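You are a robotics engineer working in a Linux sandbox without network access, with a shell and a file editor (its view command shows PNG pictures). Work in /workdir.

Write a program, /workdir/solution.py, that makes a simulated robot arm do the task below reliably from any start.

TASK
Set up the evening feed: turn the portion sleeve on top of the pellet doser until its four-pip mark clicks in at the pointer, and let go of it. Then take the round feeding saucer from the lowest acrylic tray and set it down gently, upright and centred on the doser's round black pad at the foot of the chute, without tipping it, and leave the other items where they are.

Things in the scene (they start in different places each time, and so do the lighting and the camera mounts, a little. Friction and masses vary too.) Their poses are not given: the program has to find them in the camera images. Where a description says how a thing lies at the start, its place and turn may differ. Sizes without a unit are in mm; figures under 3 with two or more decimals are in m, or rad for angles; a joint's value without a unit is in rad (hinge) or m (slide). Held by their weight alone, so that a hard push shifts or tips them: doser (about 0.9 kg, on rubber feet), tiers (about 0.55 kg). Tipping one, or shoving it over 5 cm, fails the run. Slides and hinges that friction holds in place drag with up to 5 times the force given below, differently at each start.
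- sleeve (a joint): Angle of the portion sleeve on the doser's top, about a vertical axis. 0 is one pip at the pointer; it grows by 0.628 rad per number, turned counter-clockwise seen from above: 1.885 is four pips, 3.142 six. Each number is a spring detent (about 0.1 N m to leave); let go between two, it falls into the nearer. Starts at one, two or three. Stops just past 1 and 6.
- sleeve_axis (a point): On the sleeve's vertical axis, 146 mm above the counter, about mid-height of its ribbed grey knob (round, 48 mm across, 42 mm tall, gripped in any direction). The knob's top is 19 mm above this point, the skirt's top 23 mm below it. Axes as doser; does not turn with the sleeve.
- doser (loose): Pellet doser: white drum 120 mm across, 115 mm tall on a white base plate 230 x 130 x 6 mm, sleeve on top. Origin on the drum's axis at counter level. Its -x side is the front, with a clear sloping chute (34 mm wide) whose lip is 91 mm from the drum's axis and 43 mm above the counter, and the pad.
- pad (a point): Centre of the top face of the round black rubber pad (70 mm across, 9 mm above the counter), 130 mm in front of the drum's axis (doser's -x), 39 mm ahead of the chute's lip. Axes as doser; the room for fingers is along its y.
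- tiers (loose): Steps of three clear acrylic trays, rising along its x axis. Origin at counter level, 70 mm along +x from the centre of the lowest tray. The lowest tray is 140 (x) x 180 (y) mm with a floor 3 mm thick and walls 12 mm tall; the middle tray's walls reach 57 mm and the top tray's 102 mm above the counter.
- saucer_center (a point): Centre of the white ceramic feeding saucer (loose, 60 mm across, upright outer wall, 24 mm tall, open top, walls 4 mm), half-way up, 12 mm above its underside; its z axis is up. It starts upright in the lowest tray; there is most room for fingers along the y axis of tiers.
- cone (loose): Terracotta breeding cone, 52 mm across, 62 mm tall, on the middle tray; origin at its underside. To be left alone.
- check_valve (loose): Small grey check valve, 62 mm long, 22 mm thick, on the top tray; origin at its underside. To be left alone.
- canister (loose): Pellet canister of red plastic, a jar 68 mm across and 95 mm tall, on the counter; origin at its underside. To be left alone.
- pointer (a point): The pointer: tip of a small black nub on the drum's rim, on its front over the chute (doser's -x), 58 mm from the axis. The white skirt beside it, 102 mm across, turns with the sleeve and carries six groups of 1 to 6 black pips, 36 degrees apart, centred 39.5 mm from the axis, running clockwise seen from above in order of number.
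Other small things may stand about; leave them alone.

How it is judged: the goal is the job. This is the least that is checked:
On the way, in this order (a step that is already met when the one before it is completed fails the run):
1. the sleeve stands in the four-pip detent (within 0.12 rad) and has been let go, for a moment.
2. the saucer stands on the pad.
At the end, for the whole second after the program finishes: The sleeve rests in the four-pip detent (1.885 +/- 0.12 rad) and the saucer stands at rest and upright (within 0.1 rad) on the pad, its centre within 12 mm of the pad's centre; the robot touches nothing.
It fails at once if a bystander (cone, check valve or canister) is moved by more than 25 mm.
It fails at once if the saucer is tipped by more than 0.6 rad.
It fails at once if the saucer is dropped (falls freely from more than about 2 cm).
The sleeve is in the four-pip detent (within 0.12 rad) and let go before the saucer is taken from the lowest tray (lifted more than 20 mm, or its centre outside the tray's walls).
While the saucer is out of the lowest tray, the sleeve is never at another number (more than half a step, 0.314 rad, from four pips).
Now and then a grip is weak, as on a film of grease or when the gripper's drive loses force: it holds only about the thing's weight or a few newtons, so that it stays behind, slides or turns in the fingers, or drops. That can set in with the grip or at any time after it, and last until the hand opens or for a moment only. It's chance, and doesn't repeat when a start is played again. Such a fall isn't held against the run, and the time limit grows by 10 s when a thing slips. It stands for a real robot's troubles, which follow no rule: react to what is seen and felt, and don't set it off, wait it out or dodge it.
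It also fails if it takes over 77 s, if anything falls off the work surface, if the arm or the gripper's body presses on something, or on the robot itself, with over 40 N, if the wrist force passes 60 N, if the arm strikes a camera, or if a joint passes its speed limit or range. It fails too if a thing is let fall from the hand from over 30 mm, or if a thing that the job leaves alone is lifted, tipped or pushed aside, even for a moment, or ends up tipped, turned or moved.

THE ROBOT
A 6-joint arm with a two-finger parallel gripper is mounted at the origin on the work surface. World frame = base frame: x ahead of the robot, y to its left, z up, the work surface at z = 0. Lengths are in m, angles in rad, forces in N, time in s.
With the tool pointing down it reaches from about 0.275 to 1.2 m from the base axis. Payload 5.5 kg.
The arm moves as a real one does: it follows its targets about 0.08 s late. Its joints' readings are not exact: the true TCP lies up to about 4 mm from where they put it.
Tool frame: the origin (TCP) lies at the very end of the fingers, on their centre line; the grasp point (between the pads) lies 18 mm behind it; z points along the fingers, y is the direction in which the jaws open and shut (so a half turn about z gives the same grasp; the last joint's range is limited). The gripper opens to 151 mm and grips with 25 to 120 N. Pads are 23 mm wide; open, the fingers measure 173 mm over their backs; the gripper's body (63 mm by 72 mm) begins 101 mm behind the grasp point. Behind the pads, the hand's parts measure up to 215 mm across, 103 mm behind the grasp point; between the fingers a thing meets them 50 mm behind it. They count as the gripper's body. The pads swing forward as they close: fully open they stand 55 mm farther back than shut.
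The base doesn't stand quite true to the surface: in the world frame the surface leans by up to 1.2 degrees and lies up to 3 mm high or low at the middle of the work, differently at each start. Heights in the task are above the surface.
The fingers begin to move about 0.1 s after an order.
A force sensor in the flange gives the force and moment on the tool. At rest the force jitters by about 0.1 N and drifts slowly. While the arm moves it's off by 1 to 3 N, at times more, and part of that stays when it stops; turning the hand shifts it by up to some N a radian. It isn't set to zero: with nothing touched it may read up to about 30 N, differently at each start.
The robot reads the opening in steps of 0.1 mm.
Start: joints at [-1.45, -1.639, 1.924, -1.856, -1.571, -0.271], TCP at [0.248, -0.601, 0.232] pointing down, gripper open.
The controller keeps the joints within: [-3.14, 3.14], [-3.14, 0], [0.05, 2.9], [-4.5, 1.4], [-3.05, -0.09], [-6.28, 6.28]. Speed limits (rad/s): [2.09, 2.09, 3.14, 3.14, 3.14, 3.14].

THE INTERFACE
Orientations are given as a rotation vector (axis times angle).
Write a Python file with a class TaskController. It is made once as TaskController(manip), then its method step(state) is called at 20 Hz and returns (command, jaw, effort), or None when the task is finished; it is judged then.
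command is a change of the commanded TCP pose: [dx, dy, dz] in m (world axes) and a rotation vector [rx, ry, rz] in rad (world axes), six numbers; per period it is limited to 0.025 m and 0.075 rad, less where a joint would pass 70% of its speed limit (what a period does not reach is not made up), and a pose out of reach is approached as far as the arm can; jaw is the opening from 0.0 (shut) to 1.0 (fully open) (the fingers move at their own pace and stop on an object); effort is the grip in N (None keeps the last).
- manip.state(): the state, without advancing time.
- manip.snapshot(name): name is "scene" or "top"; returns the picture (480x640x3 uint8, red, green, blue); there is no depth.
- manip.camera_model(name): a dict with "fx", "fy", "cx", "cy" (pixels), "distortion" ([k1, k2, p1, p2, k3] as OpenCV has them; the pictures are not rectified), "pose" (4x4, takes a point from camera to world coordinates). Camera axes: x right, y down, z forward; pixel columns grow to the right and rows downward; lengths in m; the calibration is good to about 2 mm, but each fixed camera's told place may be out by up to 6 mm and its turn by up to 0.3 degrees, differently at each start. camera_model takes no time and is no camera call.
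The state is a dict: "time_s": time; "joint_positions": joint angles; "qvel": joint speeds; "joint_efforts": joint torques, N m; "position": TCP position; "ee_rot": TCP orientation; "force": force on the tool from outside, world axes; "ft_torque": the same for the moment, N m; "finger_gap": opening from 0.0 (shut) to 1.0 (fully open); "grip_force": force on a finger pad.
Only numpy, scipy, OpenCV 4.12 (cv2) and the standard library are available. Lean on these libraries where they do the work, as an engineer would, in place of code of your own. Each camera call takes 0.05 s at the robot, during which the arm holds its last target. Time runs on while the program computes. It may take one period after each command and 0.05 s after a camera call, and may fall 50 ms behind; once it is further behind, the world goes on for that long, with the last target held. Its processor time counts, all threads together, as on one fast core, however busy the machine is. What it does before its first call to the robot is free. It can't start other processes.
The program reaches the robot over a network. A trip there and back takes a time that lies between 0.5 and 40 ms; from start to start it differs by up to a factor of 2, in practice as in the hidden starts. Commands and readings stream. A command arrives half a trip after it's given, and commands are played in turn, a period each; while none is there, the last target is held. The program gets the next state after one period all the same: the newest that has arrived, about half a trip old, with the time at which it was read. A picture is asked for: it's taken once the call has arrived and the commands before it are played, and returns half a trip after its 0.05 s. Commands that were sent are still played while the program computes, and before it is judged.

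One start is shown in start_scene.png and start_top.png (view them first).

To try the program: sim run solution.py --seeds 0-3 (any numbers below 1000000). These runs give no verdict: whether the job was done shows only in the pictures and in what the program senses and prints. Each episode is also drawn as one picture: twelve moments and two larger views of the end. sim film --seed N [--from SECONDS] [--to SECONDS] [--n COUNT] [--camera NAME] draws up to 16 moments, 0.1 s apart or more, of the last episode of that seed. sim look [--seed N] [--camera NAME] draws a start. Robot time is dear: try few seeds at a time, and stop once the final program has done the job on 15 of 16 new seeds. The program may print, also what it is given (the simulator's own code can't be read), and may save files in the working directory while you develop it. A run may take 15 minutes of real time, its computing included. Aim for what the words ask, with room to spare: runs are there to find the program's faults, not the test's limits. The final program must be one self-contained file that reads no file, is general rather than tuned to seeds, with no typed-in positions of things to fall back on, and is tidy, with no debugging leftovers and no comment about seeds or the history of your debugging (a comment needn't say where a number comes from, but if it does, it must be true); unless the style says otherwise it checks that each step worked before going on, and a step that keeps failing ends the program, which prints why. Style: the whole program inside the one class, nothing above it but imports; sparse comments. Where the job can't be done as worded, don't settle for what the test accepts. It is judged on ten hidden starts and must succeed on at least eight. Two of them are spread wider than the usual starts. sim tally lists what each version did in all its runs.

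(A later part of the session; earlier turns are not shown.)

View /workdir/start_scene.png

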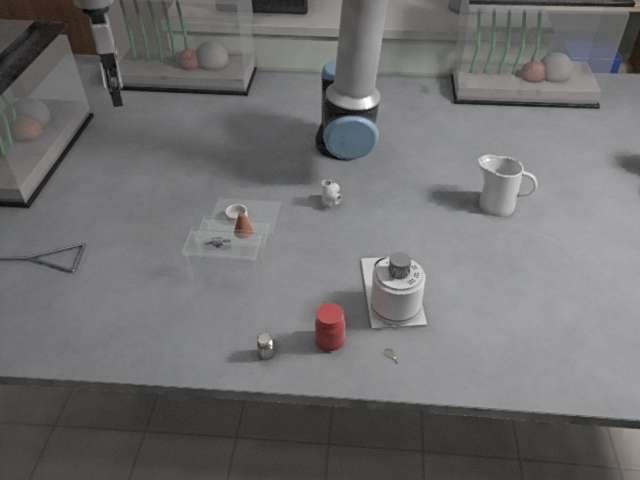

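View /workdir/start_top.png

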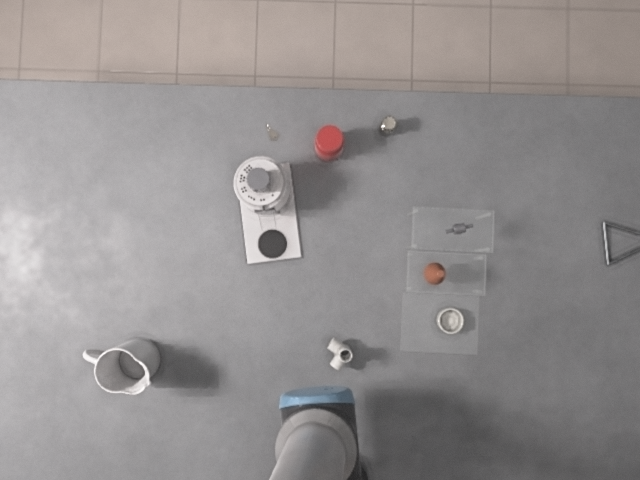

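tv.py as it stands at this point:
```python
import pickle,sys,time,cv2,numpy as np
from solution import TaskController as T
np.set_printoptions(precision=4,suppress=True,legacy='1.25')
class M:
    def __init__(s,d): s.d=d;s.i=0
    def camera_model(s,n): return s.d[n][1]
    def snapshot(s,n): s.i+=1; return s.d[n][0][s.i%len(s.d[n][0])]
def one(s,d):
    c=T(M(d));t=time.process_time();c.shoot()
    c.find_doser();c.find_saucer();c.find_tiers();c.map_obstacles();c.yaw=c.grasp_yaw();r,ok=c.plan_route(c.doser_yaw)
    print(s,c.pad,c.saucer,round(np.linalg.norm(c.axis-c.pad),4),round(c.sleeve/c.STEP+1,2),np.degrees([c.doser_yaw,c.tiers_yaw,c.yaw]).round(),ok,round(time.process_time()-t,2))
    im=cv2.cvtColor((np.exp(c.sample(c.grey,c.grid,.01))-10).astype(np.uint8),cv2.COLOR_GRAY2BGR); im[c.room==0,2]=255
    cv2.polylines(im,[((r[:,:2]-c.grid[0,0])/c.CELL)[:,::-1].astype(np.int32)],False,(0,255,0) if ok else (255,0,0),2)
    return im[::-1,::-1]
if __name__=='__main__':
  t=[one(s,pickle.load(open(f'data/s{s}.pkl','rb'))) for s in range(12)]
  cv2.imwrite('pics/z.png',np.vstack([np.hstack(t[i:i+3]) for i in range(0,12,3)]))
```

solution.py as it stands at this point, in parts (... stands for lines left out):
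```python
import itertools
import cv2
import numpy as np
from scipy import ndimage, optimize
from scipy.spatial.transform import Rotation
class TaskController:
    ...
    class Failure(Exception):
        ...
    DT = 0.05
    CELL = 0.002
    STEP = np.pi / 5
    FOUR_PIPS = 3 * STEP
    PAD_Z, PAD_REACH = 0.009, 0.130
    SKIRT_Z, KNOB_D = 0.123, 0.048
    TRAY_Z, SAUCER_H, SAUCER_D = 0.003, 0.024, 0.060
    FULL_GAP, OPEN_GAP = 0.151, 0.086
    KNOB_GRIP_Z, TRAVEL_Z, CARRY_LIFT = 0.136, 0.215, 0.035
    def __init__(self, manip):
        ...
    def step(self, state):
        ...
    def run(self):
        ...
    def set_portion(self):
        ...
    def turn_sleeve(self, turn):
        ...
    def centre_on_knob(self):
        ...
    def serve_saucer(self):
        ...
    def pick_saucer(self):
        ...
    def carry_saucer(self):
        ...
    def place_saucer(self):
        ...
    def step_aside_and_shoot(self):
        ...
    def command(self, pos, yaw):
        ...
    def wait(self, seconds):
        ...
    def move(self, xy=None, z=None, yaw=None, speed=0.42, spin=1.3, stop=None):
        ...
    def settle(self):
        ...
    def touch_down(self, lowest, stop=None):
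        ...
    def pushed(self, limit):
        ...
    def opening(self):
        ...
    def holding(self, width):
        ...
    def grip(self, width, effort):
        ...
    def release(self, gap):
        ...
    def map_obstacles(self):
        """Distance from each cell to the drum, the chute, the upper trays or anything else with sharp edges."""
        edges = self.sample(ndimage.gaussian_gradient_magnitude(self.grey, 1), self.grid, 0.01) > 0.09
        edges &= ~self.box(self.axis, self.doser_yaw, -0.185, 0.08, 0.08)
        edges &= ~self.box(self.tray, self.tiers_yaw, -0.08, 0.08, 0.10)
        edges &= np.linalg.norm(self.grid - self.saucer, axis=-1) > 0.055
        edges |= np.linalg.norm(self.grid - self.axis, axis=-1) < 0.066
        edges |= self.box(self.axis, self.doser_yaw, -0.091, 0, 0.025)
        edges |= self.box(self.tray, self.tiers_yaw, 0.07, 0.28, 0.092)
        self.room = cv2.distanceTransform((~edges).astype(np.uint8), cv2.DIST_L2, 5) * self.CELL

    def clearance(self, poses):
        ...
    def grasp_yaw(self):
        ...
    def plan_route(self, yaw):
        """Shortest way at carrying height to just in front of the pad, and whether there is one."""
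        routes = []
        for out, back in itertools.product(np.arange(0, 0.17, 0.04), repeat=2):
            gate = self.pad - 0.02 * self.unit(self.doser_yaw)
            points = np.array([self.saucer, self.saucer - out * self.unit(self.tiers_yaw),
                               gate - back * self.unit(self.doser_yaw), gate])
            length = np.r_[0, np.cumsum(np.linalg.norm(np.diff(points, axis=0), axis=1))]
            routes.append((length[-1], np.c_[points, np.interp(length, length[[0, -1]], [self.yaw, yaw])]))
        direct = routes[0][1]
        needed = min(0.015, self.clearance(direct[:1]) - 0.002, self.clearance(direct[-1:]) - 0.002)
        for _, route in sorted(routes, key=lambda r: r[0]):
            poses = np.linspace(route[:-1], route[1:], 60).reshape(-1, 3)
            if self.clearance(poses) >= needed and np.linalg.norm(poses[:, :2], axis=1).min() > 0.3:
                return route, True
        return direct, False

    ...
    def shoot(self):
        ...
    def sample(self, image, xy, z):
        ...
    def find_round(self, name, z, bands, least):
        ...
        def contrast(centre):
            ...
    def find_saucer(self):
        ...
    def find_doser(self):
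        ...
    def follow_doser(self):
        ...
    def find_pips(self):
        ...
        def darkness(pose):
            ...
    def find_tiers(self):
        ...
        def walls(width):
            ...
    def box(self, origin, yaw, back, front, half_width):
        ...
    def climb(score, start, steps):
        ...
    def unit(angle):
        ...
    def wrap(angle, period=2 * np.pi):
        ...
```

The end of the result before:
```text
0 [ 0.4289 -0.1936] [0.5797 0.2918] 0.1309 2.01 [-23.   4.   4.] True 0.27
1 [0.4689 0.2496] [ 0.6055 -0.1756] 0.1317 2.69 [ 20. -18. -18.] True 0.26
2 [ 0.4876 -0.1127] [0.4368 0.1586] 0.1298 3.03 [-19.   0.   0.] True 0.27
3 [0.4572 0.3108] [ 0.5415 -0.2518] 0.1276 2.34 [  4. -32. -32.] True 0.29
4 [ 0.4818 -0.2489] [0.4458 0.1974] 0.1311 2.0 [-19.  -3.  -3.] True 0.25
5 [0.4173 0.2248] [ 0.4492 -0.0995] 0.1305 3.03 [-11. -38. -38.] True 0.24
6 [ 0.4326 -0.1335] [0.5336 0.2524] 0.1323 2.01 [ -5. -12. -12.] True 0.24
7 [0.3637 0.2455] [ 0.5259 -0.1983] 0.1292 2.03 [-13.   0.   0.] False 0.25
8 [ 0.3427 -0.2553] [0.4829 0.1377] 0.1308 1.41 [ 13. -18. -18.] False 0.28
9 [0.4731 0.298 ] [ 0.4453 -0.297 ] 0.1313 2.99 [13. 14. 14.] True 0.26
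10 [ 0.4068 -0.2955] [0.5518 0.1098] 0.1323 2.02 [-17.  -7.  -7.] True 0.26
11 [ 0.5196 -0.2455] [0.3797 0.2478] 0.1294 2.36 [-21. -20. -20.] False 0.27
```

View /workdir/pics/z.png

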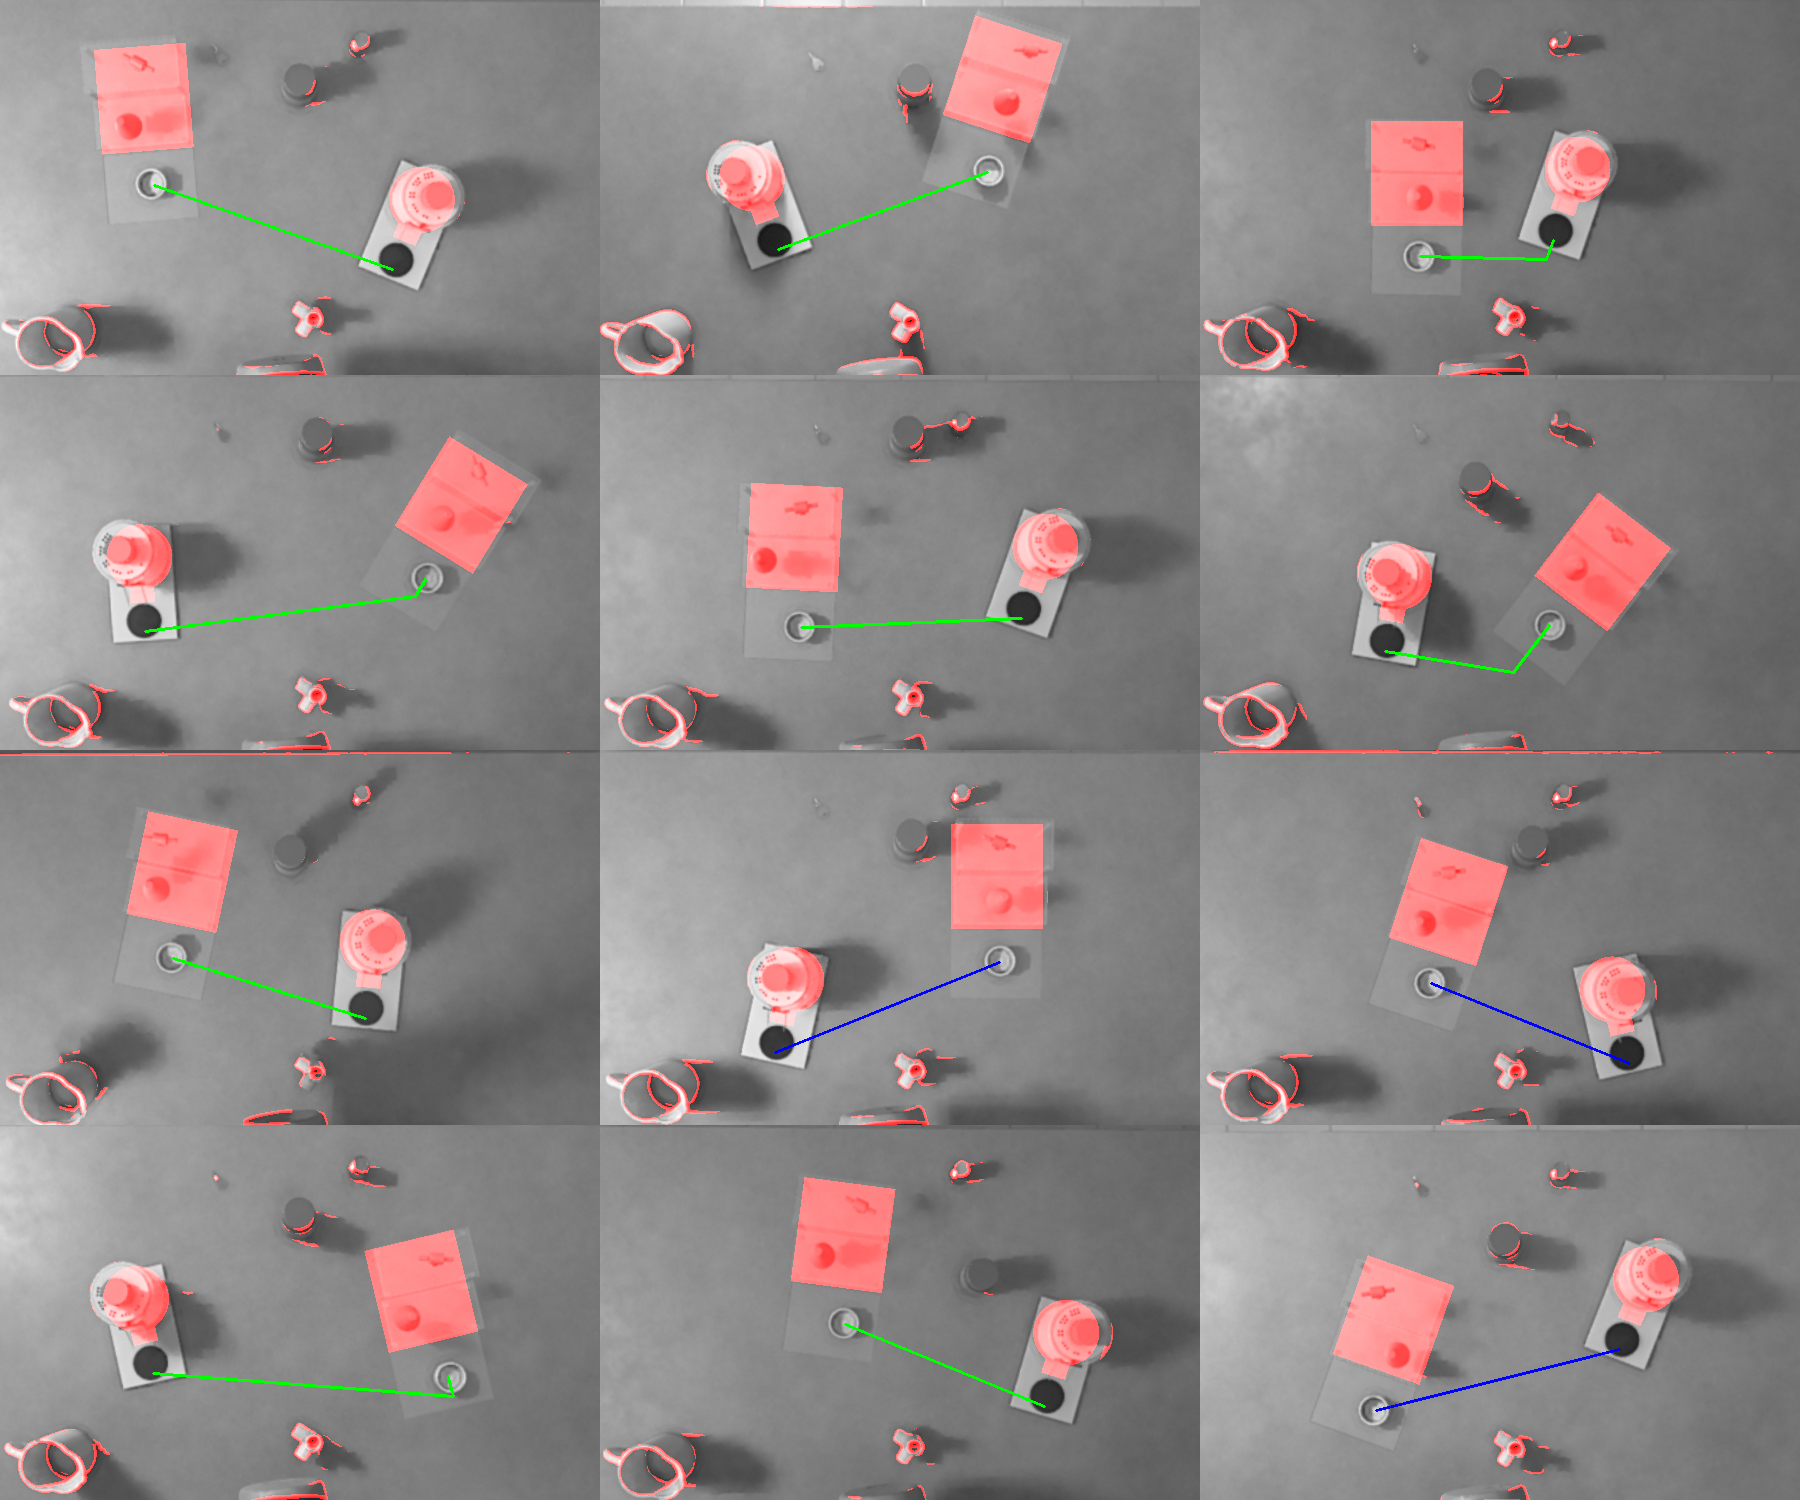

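```bash
cd /workdir; python3 - <<'E'
s=open('solution.py').read()
s=s.replace('''or anything else with sharp edges."""
        edges = self.sample(ndimage.gaussian_gradient_magnitude(self.grey, 1), self.grid, 0.01) > 0.09
''','''or anything sharp-edged or coloured."""
        edges = self.sample(ndimage.gaussian_gradient_magnitude(self.grey, 1), self.grid, 0.01) > 0.08
        edges |= self.sample(self.rgb.min(2) / (self.rgb.max(2) + 1), self.grid, 0.04) < 0.6
''').replace('edges |=','blocked |=').replace('edges &=','blocked &=').replace('edges =','blocked =').replace('~edges','~blocked')
s=s.replace('''        for out, back in itertools.product(np.arange(0, 0.17, 0.04), repeat=2):
            gate = self.pad - 0.02 * self.unit(self.doser_yaw)
            points = np.array([self.saucer, self.saucer - out * self.unit(self.tiers_yaw),
                               gate - back * self.unit(self.doser_yaw), gate])
''','''        gate = self.pad - 0.02 * self.unit(self.doser_yaw)
        detours = [[end - back * self.unit(facing) + side * self.unit(facing + np.pi / 2)
                    for back in (0, 0.03, 0.08) for side in (0, -0.08, 0.08, -0.17, 0.17)]
                   for end, facing in ((self.saucer, self.tiers_yaw), (gate, self.doser_yaw))]
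        for first, second in itertools.product(*detours):
            points = np.array([self.saucer, first, second, gate])
''')
open('solution.py','w').write(s)
E
python3 tv.py; cat solution.py wrap.txt > dev.py; sim run dev.py --seeds 0
```

```text
0 [ 0.4289 -0.1936] [0.5797 0.2918] 0.1309 2.01 [-23.   4.   4.] True 0.33
1 [0.4689 0.2496] [ 0.6055 -0.1756] 0.1317 2.69 [ 20. -18. -18.] True 0.29
2 [ 0.4876 -0.1127] [0.4368 0.1586] 0.1298 3.03 [-19.   0.   0.] True 0.28
3 [0.4572 0.3108] [ 0.5415 -0.2518] 0.1276 2.34 [  4. -32. -32.] True 0.31
4 [ 0.4818 -0.2489] [0.4458 0.1974] 0.1311 2.0 [-19.  -3.  -3.] True 0.28
5 [0.4173 0.2248] [ 0.4492 -0.0995] 0.1305 3.03 [-11. -38. -38.] True 0.29
6 [ 0.4326 -0.1335] [0.5336 0.2524] 0.1323 2.01 [ -5. -12. -12.] True 0.29
7 [0.3637 0.2455] [ 0.5259 -0.1983] 0.1292 2.03 [-13.   0.   0.] False 0.31
8 [ 0.3427 -0.2553] [0.4829 0.1377] 0.1308 1.41 [ 13. -18. -18.] False 0.3
9 [0.4731 0.298 ] [ 0.4453 -0.297 ] 0.1313 2.99 [13. 14. 14.] True 0.3
10 [ 0.4068 -0.2955] [0.5518 0.1098] 0.1323 2.02 [-17.  -7.  -7.] True 0.3
11 [ 0.5196 -0.2455] [0.3797 0.2478] 0.1294 2.36 [-21. -20. -20.] False 0.32
seed 0: ran (33.39 s, 0.34 s of it while the program computed)
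  peaks (forces smoothed over 0.04 s; joint_speed as a share of its limit): {'wrist_N': 40.93, 'joint_speed': 0.62}
  printed:
    key 76913
    t 0.0 pad [ 0.4289 -0.1936] axis [ 0.5495 -0.2447] yaw -0.401 sleeve 0.636 off [0. 0.]
    t 14.8 pad [ 0.4291 -0.1936] axis [ 0.5496 -0.2445] yaw -0.400 sleeve 1.907 off [-5.  -2.4]
    Done: sleeve at 1.907 rad, saucer 0.7 mm from the pad's centre.
    miss [0.2 0.6] axis [ 0.5496 -0.2445]
seed 0 drawn, picture: /workdir/pics/film_13_0.png
1 run
```

```bash
cd /workdir; cat > pl.py <<'E'
import pickle,sys,numpy as np
np.set_printoptions(precision=1,suppress=True,linewidth=200,floatmode='fixed')
d=pickle.load(open(f'data/r_{sys.argv[1]}.pkl','rb'));L=d['log'];f0=L[0][0]['force'];m0=L[0][0]['ft_torque']
R=[tuple(map(float,a.split('-'))) for a in sys.argv[2:]];last=None
for s,p,y,g,n in L:
    t=s['time_s']
    if any(a<=t<=b for a,b in R) or (not R and n!=last):
        print('%.2f'%t,s['position']*1e3,'%.1f'%(p[2]*1e3),'F',s['force']-f0,'Mz %.2f'%(s['ft_torque']-m0)[2],'g %.1f/%.0f %.0fN'%(s['finger_gap']*151,g*1e3,s['grip_force']),n[-26:])
    last=n
E
python3 pl.py 76913; python3 -c "import matplotlib"
```

View /workdir/pics/film_13_0.png

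```text
0.00 [ 248.2 -600.7  232.0] 232.0 F [0.0 0.0 0.0] Mz 0.00 g 151.0/86 0N turn_sleeve/move
1.86 [ 547.6 -246.8  215.1] 215.0 F [ 9.6 -8.8 -0.5] Mz 0.02 g 86.0/86 0N turn_sleeve/settle/wait
2.11 [ 549.5 -244.7  215.0] 214.9 F [ 7.8 -9.4 -0.8] Mz 0.03 g 86.0/86 0N turn_sleeve/move
3.26 [ 549.3 -244.6  136.5] 136.0 F [ 8.1 -9.7 -0.1] Mz 0.02 g 86.0/86 0N sleeve/centre_on_knob/wait
5.56 [ 549.4 -244.6  136.0] 136.0 F [ 5.3 -7.1  4.1] Mz 0.02 g 49.1/53 2N sleeve/centre_on_knob/move
5.71 [ 549.3 -244.4  136.1] 136.0 F [  7.5 -10.2   0.0] Mz 0.01 g 52.1/86 0N turn_sleeve/release/wait
6.01 [ 549.2 -244.3  136.0] 136.0 F [ 7.3 -9.6  0.1] Mz 0.02 g 82.1/86 0N turn_sleeve/move
7.61 [ 549.2 -244.3  136.0] 136.0 F [-1.4  0.7 -0.4] Mz 0.01 g 86.0/86 0N sleeve/centre_on_knob/wait
9.41 [ 549.1 -244.3  136.1] 136.0 F [-3.8  0.1  2.0] Mz -0.03 g 59.1/63 1N sleeve/centre_on_knob/move
9.76 [ 545.0 -246.8  136.0] 136.0 F [-1.8 -0.4 -0.3] Mz -0.02 g 63.1/36 0N turn_sleeve/grip/wait
10.31 [ 544.4 -247.3  136.4] 136.0 F [-6.7  1.8  7.9] Mz -0.03 g 46.3/36 40N turn_sleeve/move
12.06 [ 544.5 -247.0  136.3] 136.0 F [-15.4  -1.4  10.3] Mz -0.06 g 46.2/36 41N turn_sleeve/wait
12.36 [ 544.5 -247.0  136.4] 136.0 F [-15.8  -1.7   9.1] Mz -0.11 g 46.2/86 41N turn_sleeve/release/wait
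12.71 [ 544.4 -247.1  136.0] 136.6 F [-10.9  -5.7  -0.0] Mz -0.09 g 83.2/86 0N step_aside_and_shoot/move
14.51 [ 359.1 -555.7  294.4] 295.0 F [-12.5  -7.7   1.2] Mz -0.08 g 86.0/86 0N side_and_shoot/settle/wait
14.76 [ 357.7 -557.9  295.0] 295.0 F [-11.3  -6.2  -1.0] Mz -0.08 g 86.0/86 0N pick_saucer/move
17.56 [573.8 286.7 215.2] 215.0 F [-11.1  -2.2  -2.0] Mz -0.07 g 86.0/86 0N pick_saucer/settle/wait
17.81 [574.7 289.5 215.0] 214.7 F [-11.5  -4.6  -1.0] Mz -0.07 g 86.0/86 0N pick_saucer/move
18.91 [574.1 289.4  36.3] 35.0 F [-9.6 -5.5 -1.5] Mz -0.09 g 86.0/86 0N ick_saucer/touch_down/wait
19.11 [574.6 289.5  34.9] 34.2 F [-10.1  -5.4   0.0] Mz -0.08 g 86.0/86 0N pick_saucer/touch_down
21.81 [574.9 289.6  -6.5] -8.0 F [-19.5  -7.3  24.8] Mz 0.38 g 86.0/86 13N pick_saucer/move
22.26 [574.8 289.5   2.8] 3.5 F [-11.2  -4.6   0.1] Mz -0.06 g 86.0/48 0N pick_saucer/grip/wait
22.91 [575.1 289.6   3.9] 3.6 F [-11.5  -4.8   5.0] Mz -0.05 g 58.7/48 31N carry_saucer/move
26.66 [ 423.7 -195.9   38.4] 38.5 F [-7.8 -1.1 -1.6] Mz -0.04 g 58.6/48 32N ace_saucer/touch_down/wait
26.86 [ 424.0 -196.0   38.4] 37.7 F [-8.1 -1.6 -1.9] Mz -0.03 g 58.6/48 32N place_saucer/touch_down
29.01 [ 424.1 -196.0    5.3] 4.4 F [-6.9 -1.0  5.6] Mz -0.03 g 58.6/48 33N place_saucer/move
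29.16 [ 424.2 -196.1    5.2] 5.3 F [-15.7   5.6  19.1] Mz -0.01 g 58.6/86 34N release/wait
29.46 [ 424.1 -196.1    5.4] 5.8 F [-7.9 -1.3 -0.2] Mz -0.05 g 85.6/86 0N step_aside_and_shoot/move
31.66 [ 358.1 -555.3  294.3] 295.0 F [-7.6 -3.0  0.2] Mz -0.04 g 86.0/86 0N side_and_shoot/settle/wait
31.91 [ 357.7 -557.9  295.0] 295.0 F [-7.0 -1.3 -0.5] Mz -0.04 g 86.0/86 0N 
Traceback (most recent call last):
  File "<string>", line 1, in <module>
    import matplotlib
ModuleNotFoundError: No module named 'matplotlib'
```

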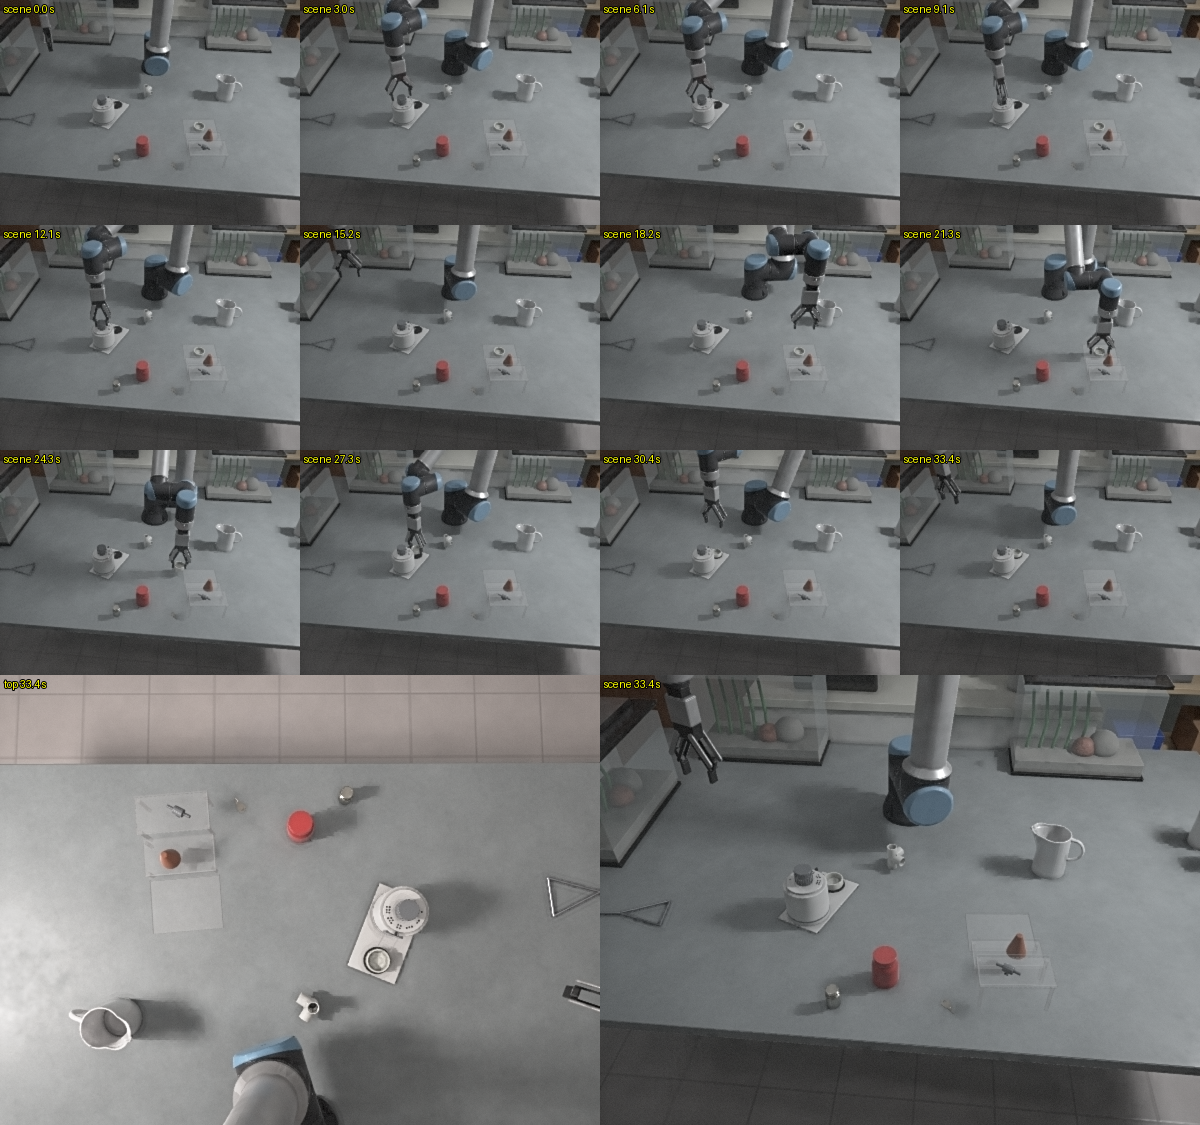

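```bash
cd /workdir; python3 pl.py 76913 5.3-5.75 9.2-10.5 21.4-24.2 28.6-29.5
```

```text
5.31 [ 549.5 -244.7  136.0] 136.0 F [ 7.2 -9.7  0.1] Mz 0.02 g 54.0/51 0N sleeve/centre_on_knob/wait
5.36 [ 549.5 -244.7  136.0] 136.0 F [ 7.2 -9.7  0.5] Mz 0.02 g 53.0/50 0N sleeve/centre_on_knob/wait
5.41 [ 549.5 -244.7  136.0] 136.0 F [ 7.2 -9.6  0.2] Mz 0.02 g 52.1/49 0N sleeve/centre_on_knob/wait
5.46 [ 549.5 -244.7  136.0] 136.0 F [  7.1 -10.0   0.2] Mz 0.02 g 51.1/48 0N sleeve/centre_on_knob/wait
5.51 [ 549.5 -244.7  136.0] 136.0 F [ 7.2 -9.8  0.3] Mz 0.01 g 50.0/47 0N sleeve/centre_on_knob/wait
5.56 [ 549.4 -244.6  136.0] 136.0 F [ 5.3 -7.1  4.1] Mz 0.02 g 49.1/53 2N sleeve/centre_on_knob/move
5.61 [ 549.4 -244.5  136.0] 136.0 F [ 2.4 -3.5  9.4] Mz 0.02 g 48.2/53 4N sleeve/centre_on_knob/move
5.66 [ 549.3 -244.3  136.2] 136.0 F [ 2.0 -3.5 10.2] Mz 0.01 g 47.4/53 13N sleeve/centre_on_knob/move
5.71 [ 549.3 -244.4  136.1] 136.0 F [  7.5 -10.2   0.0] Mz 0.01 g 52.1/86 0N turn_sleeve/release/wait
9.21 [ 549.2 -244.3  136.0] 136.0 F [-1.4  0.7 -0.4] Mz -0.01 g 63.0/60 0N sleeve/centre_on_knob/wait
9.26 [ 549.2 -244.3  136.0] 136.0 F [-1.4  0.8 -0.3] Mz -0.01 g 62.1/59 0N sleeve/centre_on_knob/wait
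9.31 [ 549.2 -244.3  136.0] 136.0 F [-1.2  0.6 -0.2] Mz -0.01 g 61.1/58 0N sleeve/centre_on_knob/wait
9.36 [ 549.2 -244.2  136.0] 136.0 F [-1.3  1.0 -0.4] Mz -0.01 g 60.0/57 0N sleeve/centre_on_knob/wait
9.41 [ 549.1 -244.3  136.1] 136.0 F [-3.8  0.1  2.0] Mz -0.03 g 59.1/63 1N sleeve/centre_on_knob/move
9.46 [ 549.0 -244.5  136.2] 136.0 F [-7.1 -0.8  4.8] Mz -0.05 g 58.2/63 3N sleeve/centre_on_knob/move
9.51 [ 548.8 -244.8  136.3] 136.0 F [-8.9 -1.4  6.8] Mz -0.07 g 57.2/63 4N sleeve/centre_on_knob/move
9.56 [ 548.7 -244.8  136.2] 136.0 F [-0.9  1.0 -0.4] Mz -0.01 g 61.9/63 0N sleeve/centre_on_knob/move
9.61 [ 548.1 -245.0  136.1] 136.0 F [-0.9  0.2  0.1] Mz -0.01 g 63.0/63 0N sleeve/centre_on_knob/move
9.66 [ 547.0 -245.6  136.0] 136.0 F [-1.5 -0.6  0.0] Mz -0.01 g 63.1/63 0N sleeve/centre_on_knob/move
9.71 [ 545.9 -246.3  136.0] 136.0 F [-2.1 -0.3 -0.6] Mz -0.03 g 63.1/63 0N sleeve/centre_on_knob/move
9.76 [ 545.0 -246.8  136.0] 136.0 F [-1.8 -0.4 -0.3] Mz -0.02 g 63.1/36 0N turn_sleeve/grip/wait
9.81 [ 544.6 -247.0  136.0] 136.0 F [-1.8 -0.5 -0.0] Mz -0.01 g 63.1/36 0N turn_sleeve/grip/wait
9.86 [ 544.5 -247.1  136.0] 136.0 F [-1.9 -0.1 -0.1] Mz -0.02 g 63.1/36 0N turn_sleeve/grip/wait
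9.91 [ 544.4 -247.2  136.0] 136.0 F [-1.6 -0.2 -0.0] Mz -0.02 g 58.1/36 0N turn_sleeve/grip/wait
9.96 [ 544.4 -247.2  136.0] 136.0 F [-1.3 -0.3  0.1] Mz -0.02 g 50.1/36 0N turn_sleeve/grip/wait
10.01 [ 544.5 -247.4  136.4] 136.0 F [-6.9  2.3  8.1] Mz -0.03 g 46.3/36 40N turn_sleeve/grip/wait
10.06 [ 544.4 -247.3  136.4] 136.0 F [-6.6  2.5  8.2] Mz -0.04 g 46.3/36 40N turn_sleeve/grip/wait
10.11 [ 544.4 -247.3  136.4] 136.0 F [-6.8  1.8  7.5] Mz -0.05 g 46.3/36 40N turn_sleeve/grip/wait
10.16 [ 544.4 -247.3  136.4] 136.0 F [-6.2  1.8  7.6] Mz -0.05 g 46.3/36 40N turn_sleeve/grip/wait
10.21 [ 544.4 -247.3  136.4] 136.0 F [-6.3  1.5  7.8] Mz -0.04 g 46.3/36 40N turn_sleeve/grip/wait
10.26 [ 544.4 -247.3  136.4] 136.0 F [-7.1  1.9  7.9] Mz -0.06 g 46.3/36 40N turn_sleeve/grip/wait
10.31 [ 544.4 -247.3  136.4] 136.0 F [-6.7  1.8  7.9] Mz -0.03 g 46.3/36 40N turn_sleeve/move
10.36 [ 544.4 -247.3  136.4] 136.0 F [-6.5  1.1  7.9] Mz -0.05 g 46.3/36 40N turn_sleeve/move
10.41 [ 544.4 -247.3  136.4] 136.0 F [-6.7  2.2  7.9] Mz -0.09 g 46.3/36 40N turn_sleeve/move
10.46 [ 544.4 -247.3  136.4] 136.0 F [-6.3  2.2  7.5] Mz -0.14 g 46.3/36 40N turn_sleeve/move
21.41 [574.7 289.5  -0.5] -2.6 F [-10.8  -3.8   0.8] Mz -0.08 g 86.0/86 0N pick_saucer/touch_down
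21.46 [574.7 289.5  -1.2] -3.4 F [-11.0  -3.8  -0.4] Mz -0.07 g 86.0/86 0N pick_saucer/touch_down
21.51 [574.7 289.5  -2.0] -4.2 F [-11.0  -3.9  -0.5] Mz -0.06 g 86.0/86 0N pick_saucer/touch_down
21.56 [574.7 289.5  -2.8] -5.0 F [-10.7  -4.3  -0.8] Mz -0.06 g 86.0/86 0N pick_saucer/touch_down
21.61 [574.7 289.5  -3.6] -5.8 F [-10.7  -4.5  -0.7] Mz -0.06 g 86.0/86 0N pick_saucer/touch_down
21.66 [574.7 289.5  -4.5] -6.6 F [-10.8  -4.1  -0.9] Mz -0.08 g 86.0/86 0N pick_saucer/touch_down
21.71 [574.7 289.5  -5.2] -7.4 F [-10.9  -4.6  -0.7] Mz -0.07 g 86.0/86 0N pick_saucer/touch_down
21.76 [574.7 289.5  -6.0] -8.2 F [-10.4  -3.8   0.0] Mz -0.09 g 86.0/86 0N pick_saucer/touch_down
21.81 [574.9 289.6  -6.5] -8.0 F [-19.5  -7.3  24.8] Mz 0.38 g 86.0/86 13N pick_saucer/move
21.86 [575.4 289.8  -6.7] -7.4 F [-21.5  -8.2  33.7] Mz 0.46 g 86.0/86 17N pick_saucer/move
21.91 [575.7 289.9  -6.6] -5.9 F [-20.5  -7.6  29.9] Mz 0.39 g 86.0/86 15N pick_saucer/move
21.96 [575.6 289.9  -6.5] -3.7 F [-12.8  -4.3  12.4] Mz 0.01 g 86.0/86 6N pick_saucer/move
22.01 [575.2 289.7  -6.1] -1.1 F [-10.8  -4.3  -0.8] Mz -0.08 g 86.0/86 0N pick_saucer/move
22.06 [574.7 289.5  -4.9] 1.2 F [-11.0  -4.7  -0.6] Mz -0.07 g 86.0/86 0N pick_saucer/move
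22.11 [574.6 289.5  -2.8] 2.6 F [-10.8  -5.1  -0.6] Mz -0.07 g 86.0/86 0N pick_saucer/move
22.16 [574.6 289.5  -0.5] 3.3 F [-11.2  -4.6  -0.6] Mz -0.06 g 86.0/86 0N pick_saucer/move
22.21 [574.8 289.5   1.5] 3.5 F [-10.6  -4.6  -0.6] Mz -0.07 g 86.0/86 0N pick_saucer/move
22.26 [574.8 289.5   2.8] 3.5 F [-11.2  -4.6   0.1] Mz -0.06 g 86.0/48 0N pick_saucer/grip/wait
22.31 [574.8 289.5   3.4] 3.5 F [-10.8  -4.4  -0.2] Mz -0.08 g 86.0/48 0N pick_saucer/grip/wait
22.36 [574.8 289.5   3.5] 3.5 F [-10.9  -4.1  -0.1] Mz -0.07 g 86.0/48 0N pick_saucer/grip/wait
22.41 [574.8 289.5   3.5] 3.5 F [-10.5  -4.3  -0.8] Mz -0.08 g 81.0/48 0N pick_saucer/grip/wait
22.46 [574.7 289.5   3.5] 3.5 F [-10.6  -4.1  -0.8] Mz -0.07 g 73.0/48 0N pick_saucer/grip/wait
22.51 [574.7 289.5   3.5] 3.5 F [-10.7  -4.1  -0.6] Mz -0.07 g 65.0/48 0N pick_saucer/grip/wait
22.56 [574.8 289.5   3.6] 3.5 F [-13.4  -6.3  14.6] Mz -0.05 g 58.7/48 29N pick_saucer/grip/wait
22.61 [575.1 289.6   3.9] 3.5 F [-11.5  -5.0   5.0] Mz -0.05 g 58.7/48 31N pick_saucer/grip/wait
22.66 [575.1 289.6   3.9] 3.5 F [-11.4  -5.1   5.1] Mz -0.06 g 58.7/48 31N pick_saucer/grip/wait
22.71 [575.1 289.6   3.9] 3.5 F [-11.0  -4.9   5.1] Mz -0.06 g 58.7/48 31N pick_saucer/grip/wait
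22.76 [575.1 289.6   3.8] 3.5 F [-11.7  -4.9   5.2] Mz -0.06 g 58.7/48 31N pick_saucer/grip/wait
22.81 [575.1 289.6   3.9] 3.5 F [-11.6  -5.1   5.2] Mz -0.05 g 58.7/48 31N pick_saucer/grip/wait
22.86 [575.1 289.6   3.9] 3.5 F [-11.1  -4.9   5.0] Mz -0.06 g 58.7/48 31N pick_saucer/grip/wait
22.91 [575.1 289.6   3.9] 3.6 F [-11.5  -4.8   5.0] Mz -0.05 g 58.7/48 31N carry_saucer/move
22.96 [575.1 289.6   3.9] 4.3 F [-11.5  -4.7   4.7] Mz -0.06 g 58.7/48 31N carry_saucer/move
23.01 [575.1 289.6   3.9] 6.0 F [-9.8 -4.3  1.4] Mz -0.10 g 58.6/48 31N carry_saucer/move
23.06 [574.8 289.5   4.1] 8.9 F [-11.0  -5.5  -2.3] Mz -0.06 g 58.6/48 32N carry_saucer/move
23.11 [574.5 289.4   5.0] 13.0 F [-10.9  -5.1  -2.6] Mz -0.07 g 58.6/48 32N carry_saucer/move
23.16 [574.3 289.4   7.0] 18.2 F [-11.3  -4.3  -3.1] Mz -0.06 g 58.6/48 32N carry_saucer/move
23.21 [574.3 289.4  10.2] 23.7 F [-11.3  -3.8  -2.1] Mz -0.07 g 58.6/48 32N carry_saucer/move
23.26 [574.3 289.4  14.6] 28.9 F [-11.4  -4.4  -2.0] Mz -0.08 g 58.6/48 32N carry_saucer/move
23.31 [574.4 289.4  19.8] 33.0 F [-11.0  -4.3  -1.9] Mz -0.07 g 58.6/48 32N carry_saucer/move
23.36 [574.5 289.4  25.1] 36.0 F [-10.9  -4.5  -1.4] Mz -0.06 g 58.6/48 32N carry_saucer/move
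23.41 [574.7 289.5  29.9] 37.6 F [-10.7  -4.8  -0.8] Mz -0.06 g 58.6/48 32N carry_saucer/move
23.46 [574.8 289.5  33.7] 38.3 F [-10.8  -4.6   0.0] Mz -0.07 g 58.6/48 32N carry_saucer/move
23.51 [574.8 289.5  36.3] 38.5 F [-10.9  -4.0  -0.7] Mz -0.08 g 58.6/48 32N carry_saucer/move
23.56 [574.9 289.5  37.8] 38.5 F [-10.0  -4.9  -1.0] Mz -0.09 g 58.6/48 32N carry_saucer/move
23.61 [574.8 289.5  38.3] 38.5 F [-10.4  -5.3  -1.8] Mz -0.07 g 58.6/48 32N carry_saucer/move
23.66 [574.7 289.2  38.5] 38.5 F [-10.6  -4.9  -2.0] Mz -0.06 g 58.6/48 32N carry_saucer/move
23.71 [574.3 288.4  38.5] 38.5 F [-10.9  -4.2  -1.6] Mz -0.07 g 58.6/48 32N carry_saucer/move
23.76 [573.5 286.3  38.4] 38.5 F [-10.0  -2.3  -1.4] Mz -0.09 g 58.6/48 32N carry_saucer/move
23.81 [571.9 282.0  38.3] 38.5 F [-9.1 -1.9 -1.8] Mz -0.07 g 58.6/48 32N carry_saucer/move
23.86 [569.7 275.4  38.4] 38.5 F [-9.5 -2.2 -1.5] Mz -0.06 g 58.6/48 32N carry_saucer/move
23.91 [566.6 266.5  38.4] 38.5 F [-9.7 -3.1 -1.6] Mz -0.06 g 58.6/48 32N carry_saucer/move
23.96 [562.9 256.1  38.4] 38.5 F [-8.7 -3.7 -2.1] Mz -0.07 g 58.6/48 32N carry_saucer/move
24.01 [558.9 244.8  38.4] 38.5 F [-10.8  -3.6  -1.4] Mz -0.07 g 58.6/48 32N carry_saucer/move
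24.06 [554.8 233.2  38.4] 38.5 F [-11.3  -3.7  -2.9] Mz -0.07 g 58.6/48 32N carry_saucer/move
24.11 [550.7 221.6  38.4] 38.5 F [-10.3  -2.5  -1.2] Mz -0.07 g 58.6/48 32N carry_saucer/move
24.16 [546.5 209.9  38.4] 38.5 F [-10.5  -3.7  -0.6] Mz -0.06 g 58.6/48 32N carry_saucer/move
28.61 [ 424.0 -196.0   11.7] 9.7 F [-7.2 -1.3 -1.8] Mz -0.05 g 58.6/48 32N place_saucer/touch_down
28.66 [ 424.0 -196.0   10.9] 8.9 F [-6.8 -1.1 -1.0] Mz -0.04 g 58.6/48 32N place_saucer/touch_down
28.71 [ 424.0 -196.0   10.1] 8.1 F [-7.0 -0.6 -1.4] Mz -0.04 g 58.6/48 32N place_saucer/touch_down
28.76 [ 424.0 -196.0    9.3] 7.3 F [-7.3 -0.6 -0.8] Mz -0.04 g 58.6/48 32N place_saucer/touch_down
28.81 [ 424.0 -196.0    8.5] 6.5 F [-7.6 -0.5 -1.2] Mz -0.04 g 58.6/48 32N place_saucer/touch_down
28.86 [ 424.0 -196.0    7.7] 5.7 F [-7.9 -0.6 -1.3] Mz -0.05 g 58.6/48 32N place_saucer/touch_down
28.91 [ 424.0 -196.0    6.9] 4.9 F [-7.9 -1.1 -1.0] Mz -0.04 g 58.6/48 32N place_saucer/touch_down
28.96 [ 424.0 -196.0    6.1] 4.1 F [-7.7 -1.1 -0.9] Mz -0.05 g 58.6/48 32N place_saucer/touch_down
29.01 [ 424.1 -196.0    5.3] 4.4 F [-6.9 -1.0  5.6] Mz -0.03 g 58.6/48 33N place_saucer/move
29.06 [ 424.2 -196.2    5.0] 5.0 F [-22.8  12.3  40.7] Mz 0.04 g 58.6/48 35N place_saucer/move
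29.11 [ 424.2 -196.3    5.0] 5.3 F [-23.0  12.0  38.0] Mz 0.03 g 58.6/48 35N place_saucer/move
29.16 [ 424.2 -196.1    5.2] 5.3 F [-15.7   5.6  19.1] Mz -0.01 g 58.6/86 34N release/wait
29.21 [ 424.1 -196.1    5.4] 5.3 F [-10.8   1.1   5.3] Mz -0.02 g 58.6/86 33N release/wait
29.26 [ 424.1 -196.1    5.4] 5.3 F [-9.1 -0.1  2.1] Mz -0.02 g 58.6/86 32N release/wait
29.31 [ 424.1 -196.1    5.4] 5.3 F [-7.8 -1.4  0.1] Mz -0.03 g 63.6/86 0N release/wait
29.36 [ 424.1 -196.1    5.4] 5.3 F [-7.6 -1.6 -0.0] Mz -0.05 g 71.6/86 0N release/wait
29.41 [ 424.1 -196.1    5.4] 5.3 F [-7.8 -1.7  0.2] Mz -0.05 g 79.6/86 0N release/wait
29.46 [ 424.1 -196.1    5.4] 5.8 F [-7.9 -1.3 -0.2] Mz -0.05 g 85.6/86 0N step_aside_and_shoot/move
```

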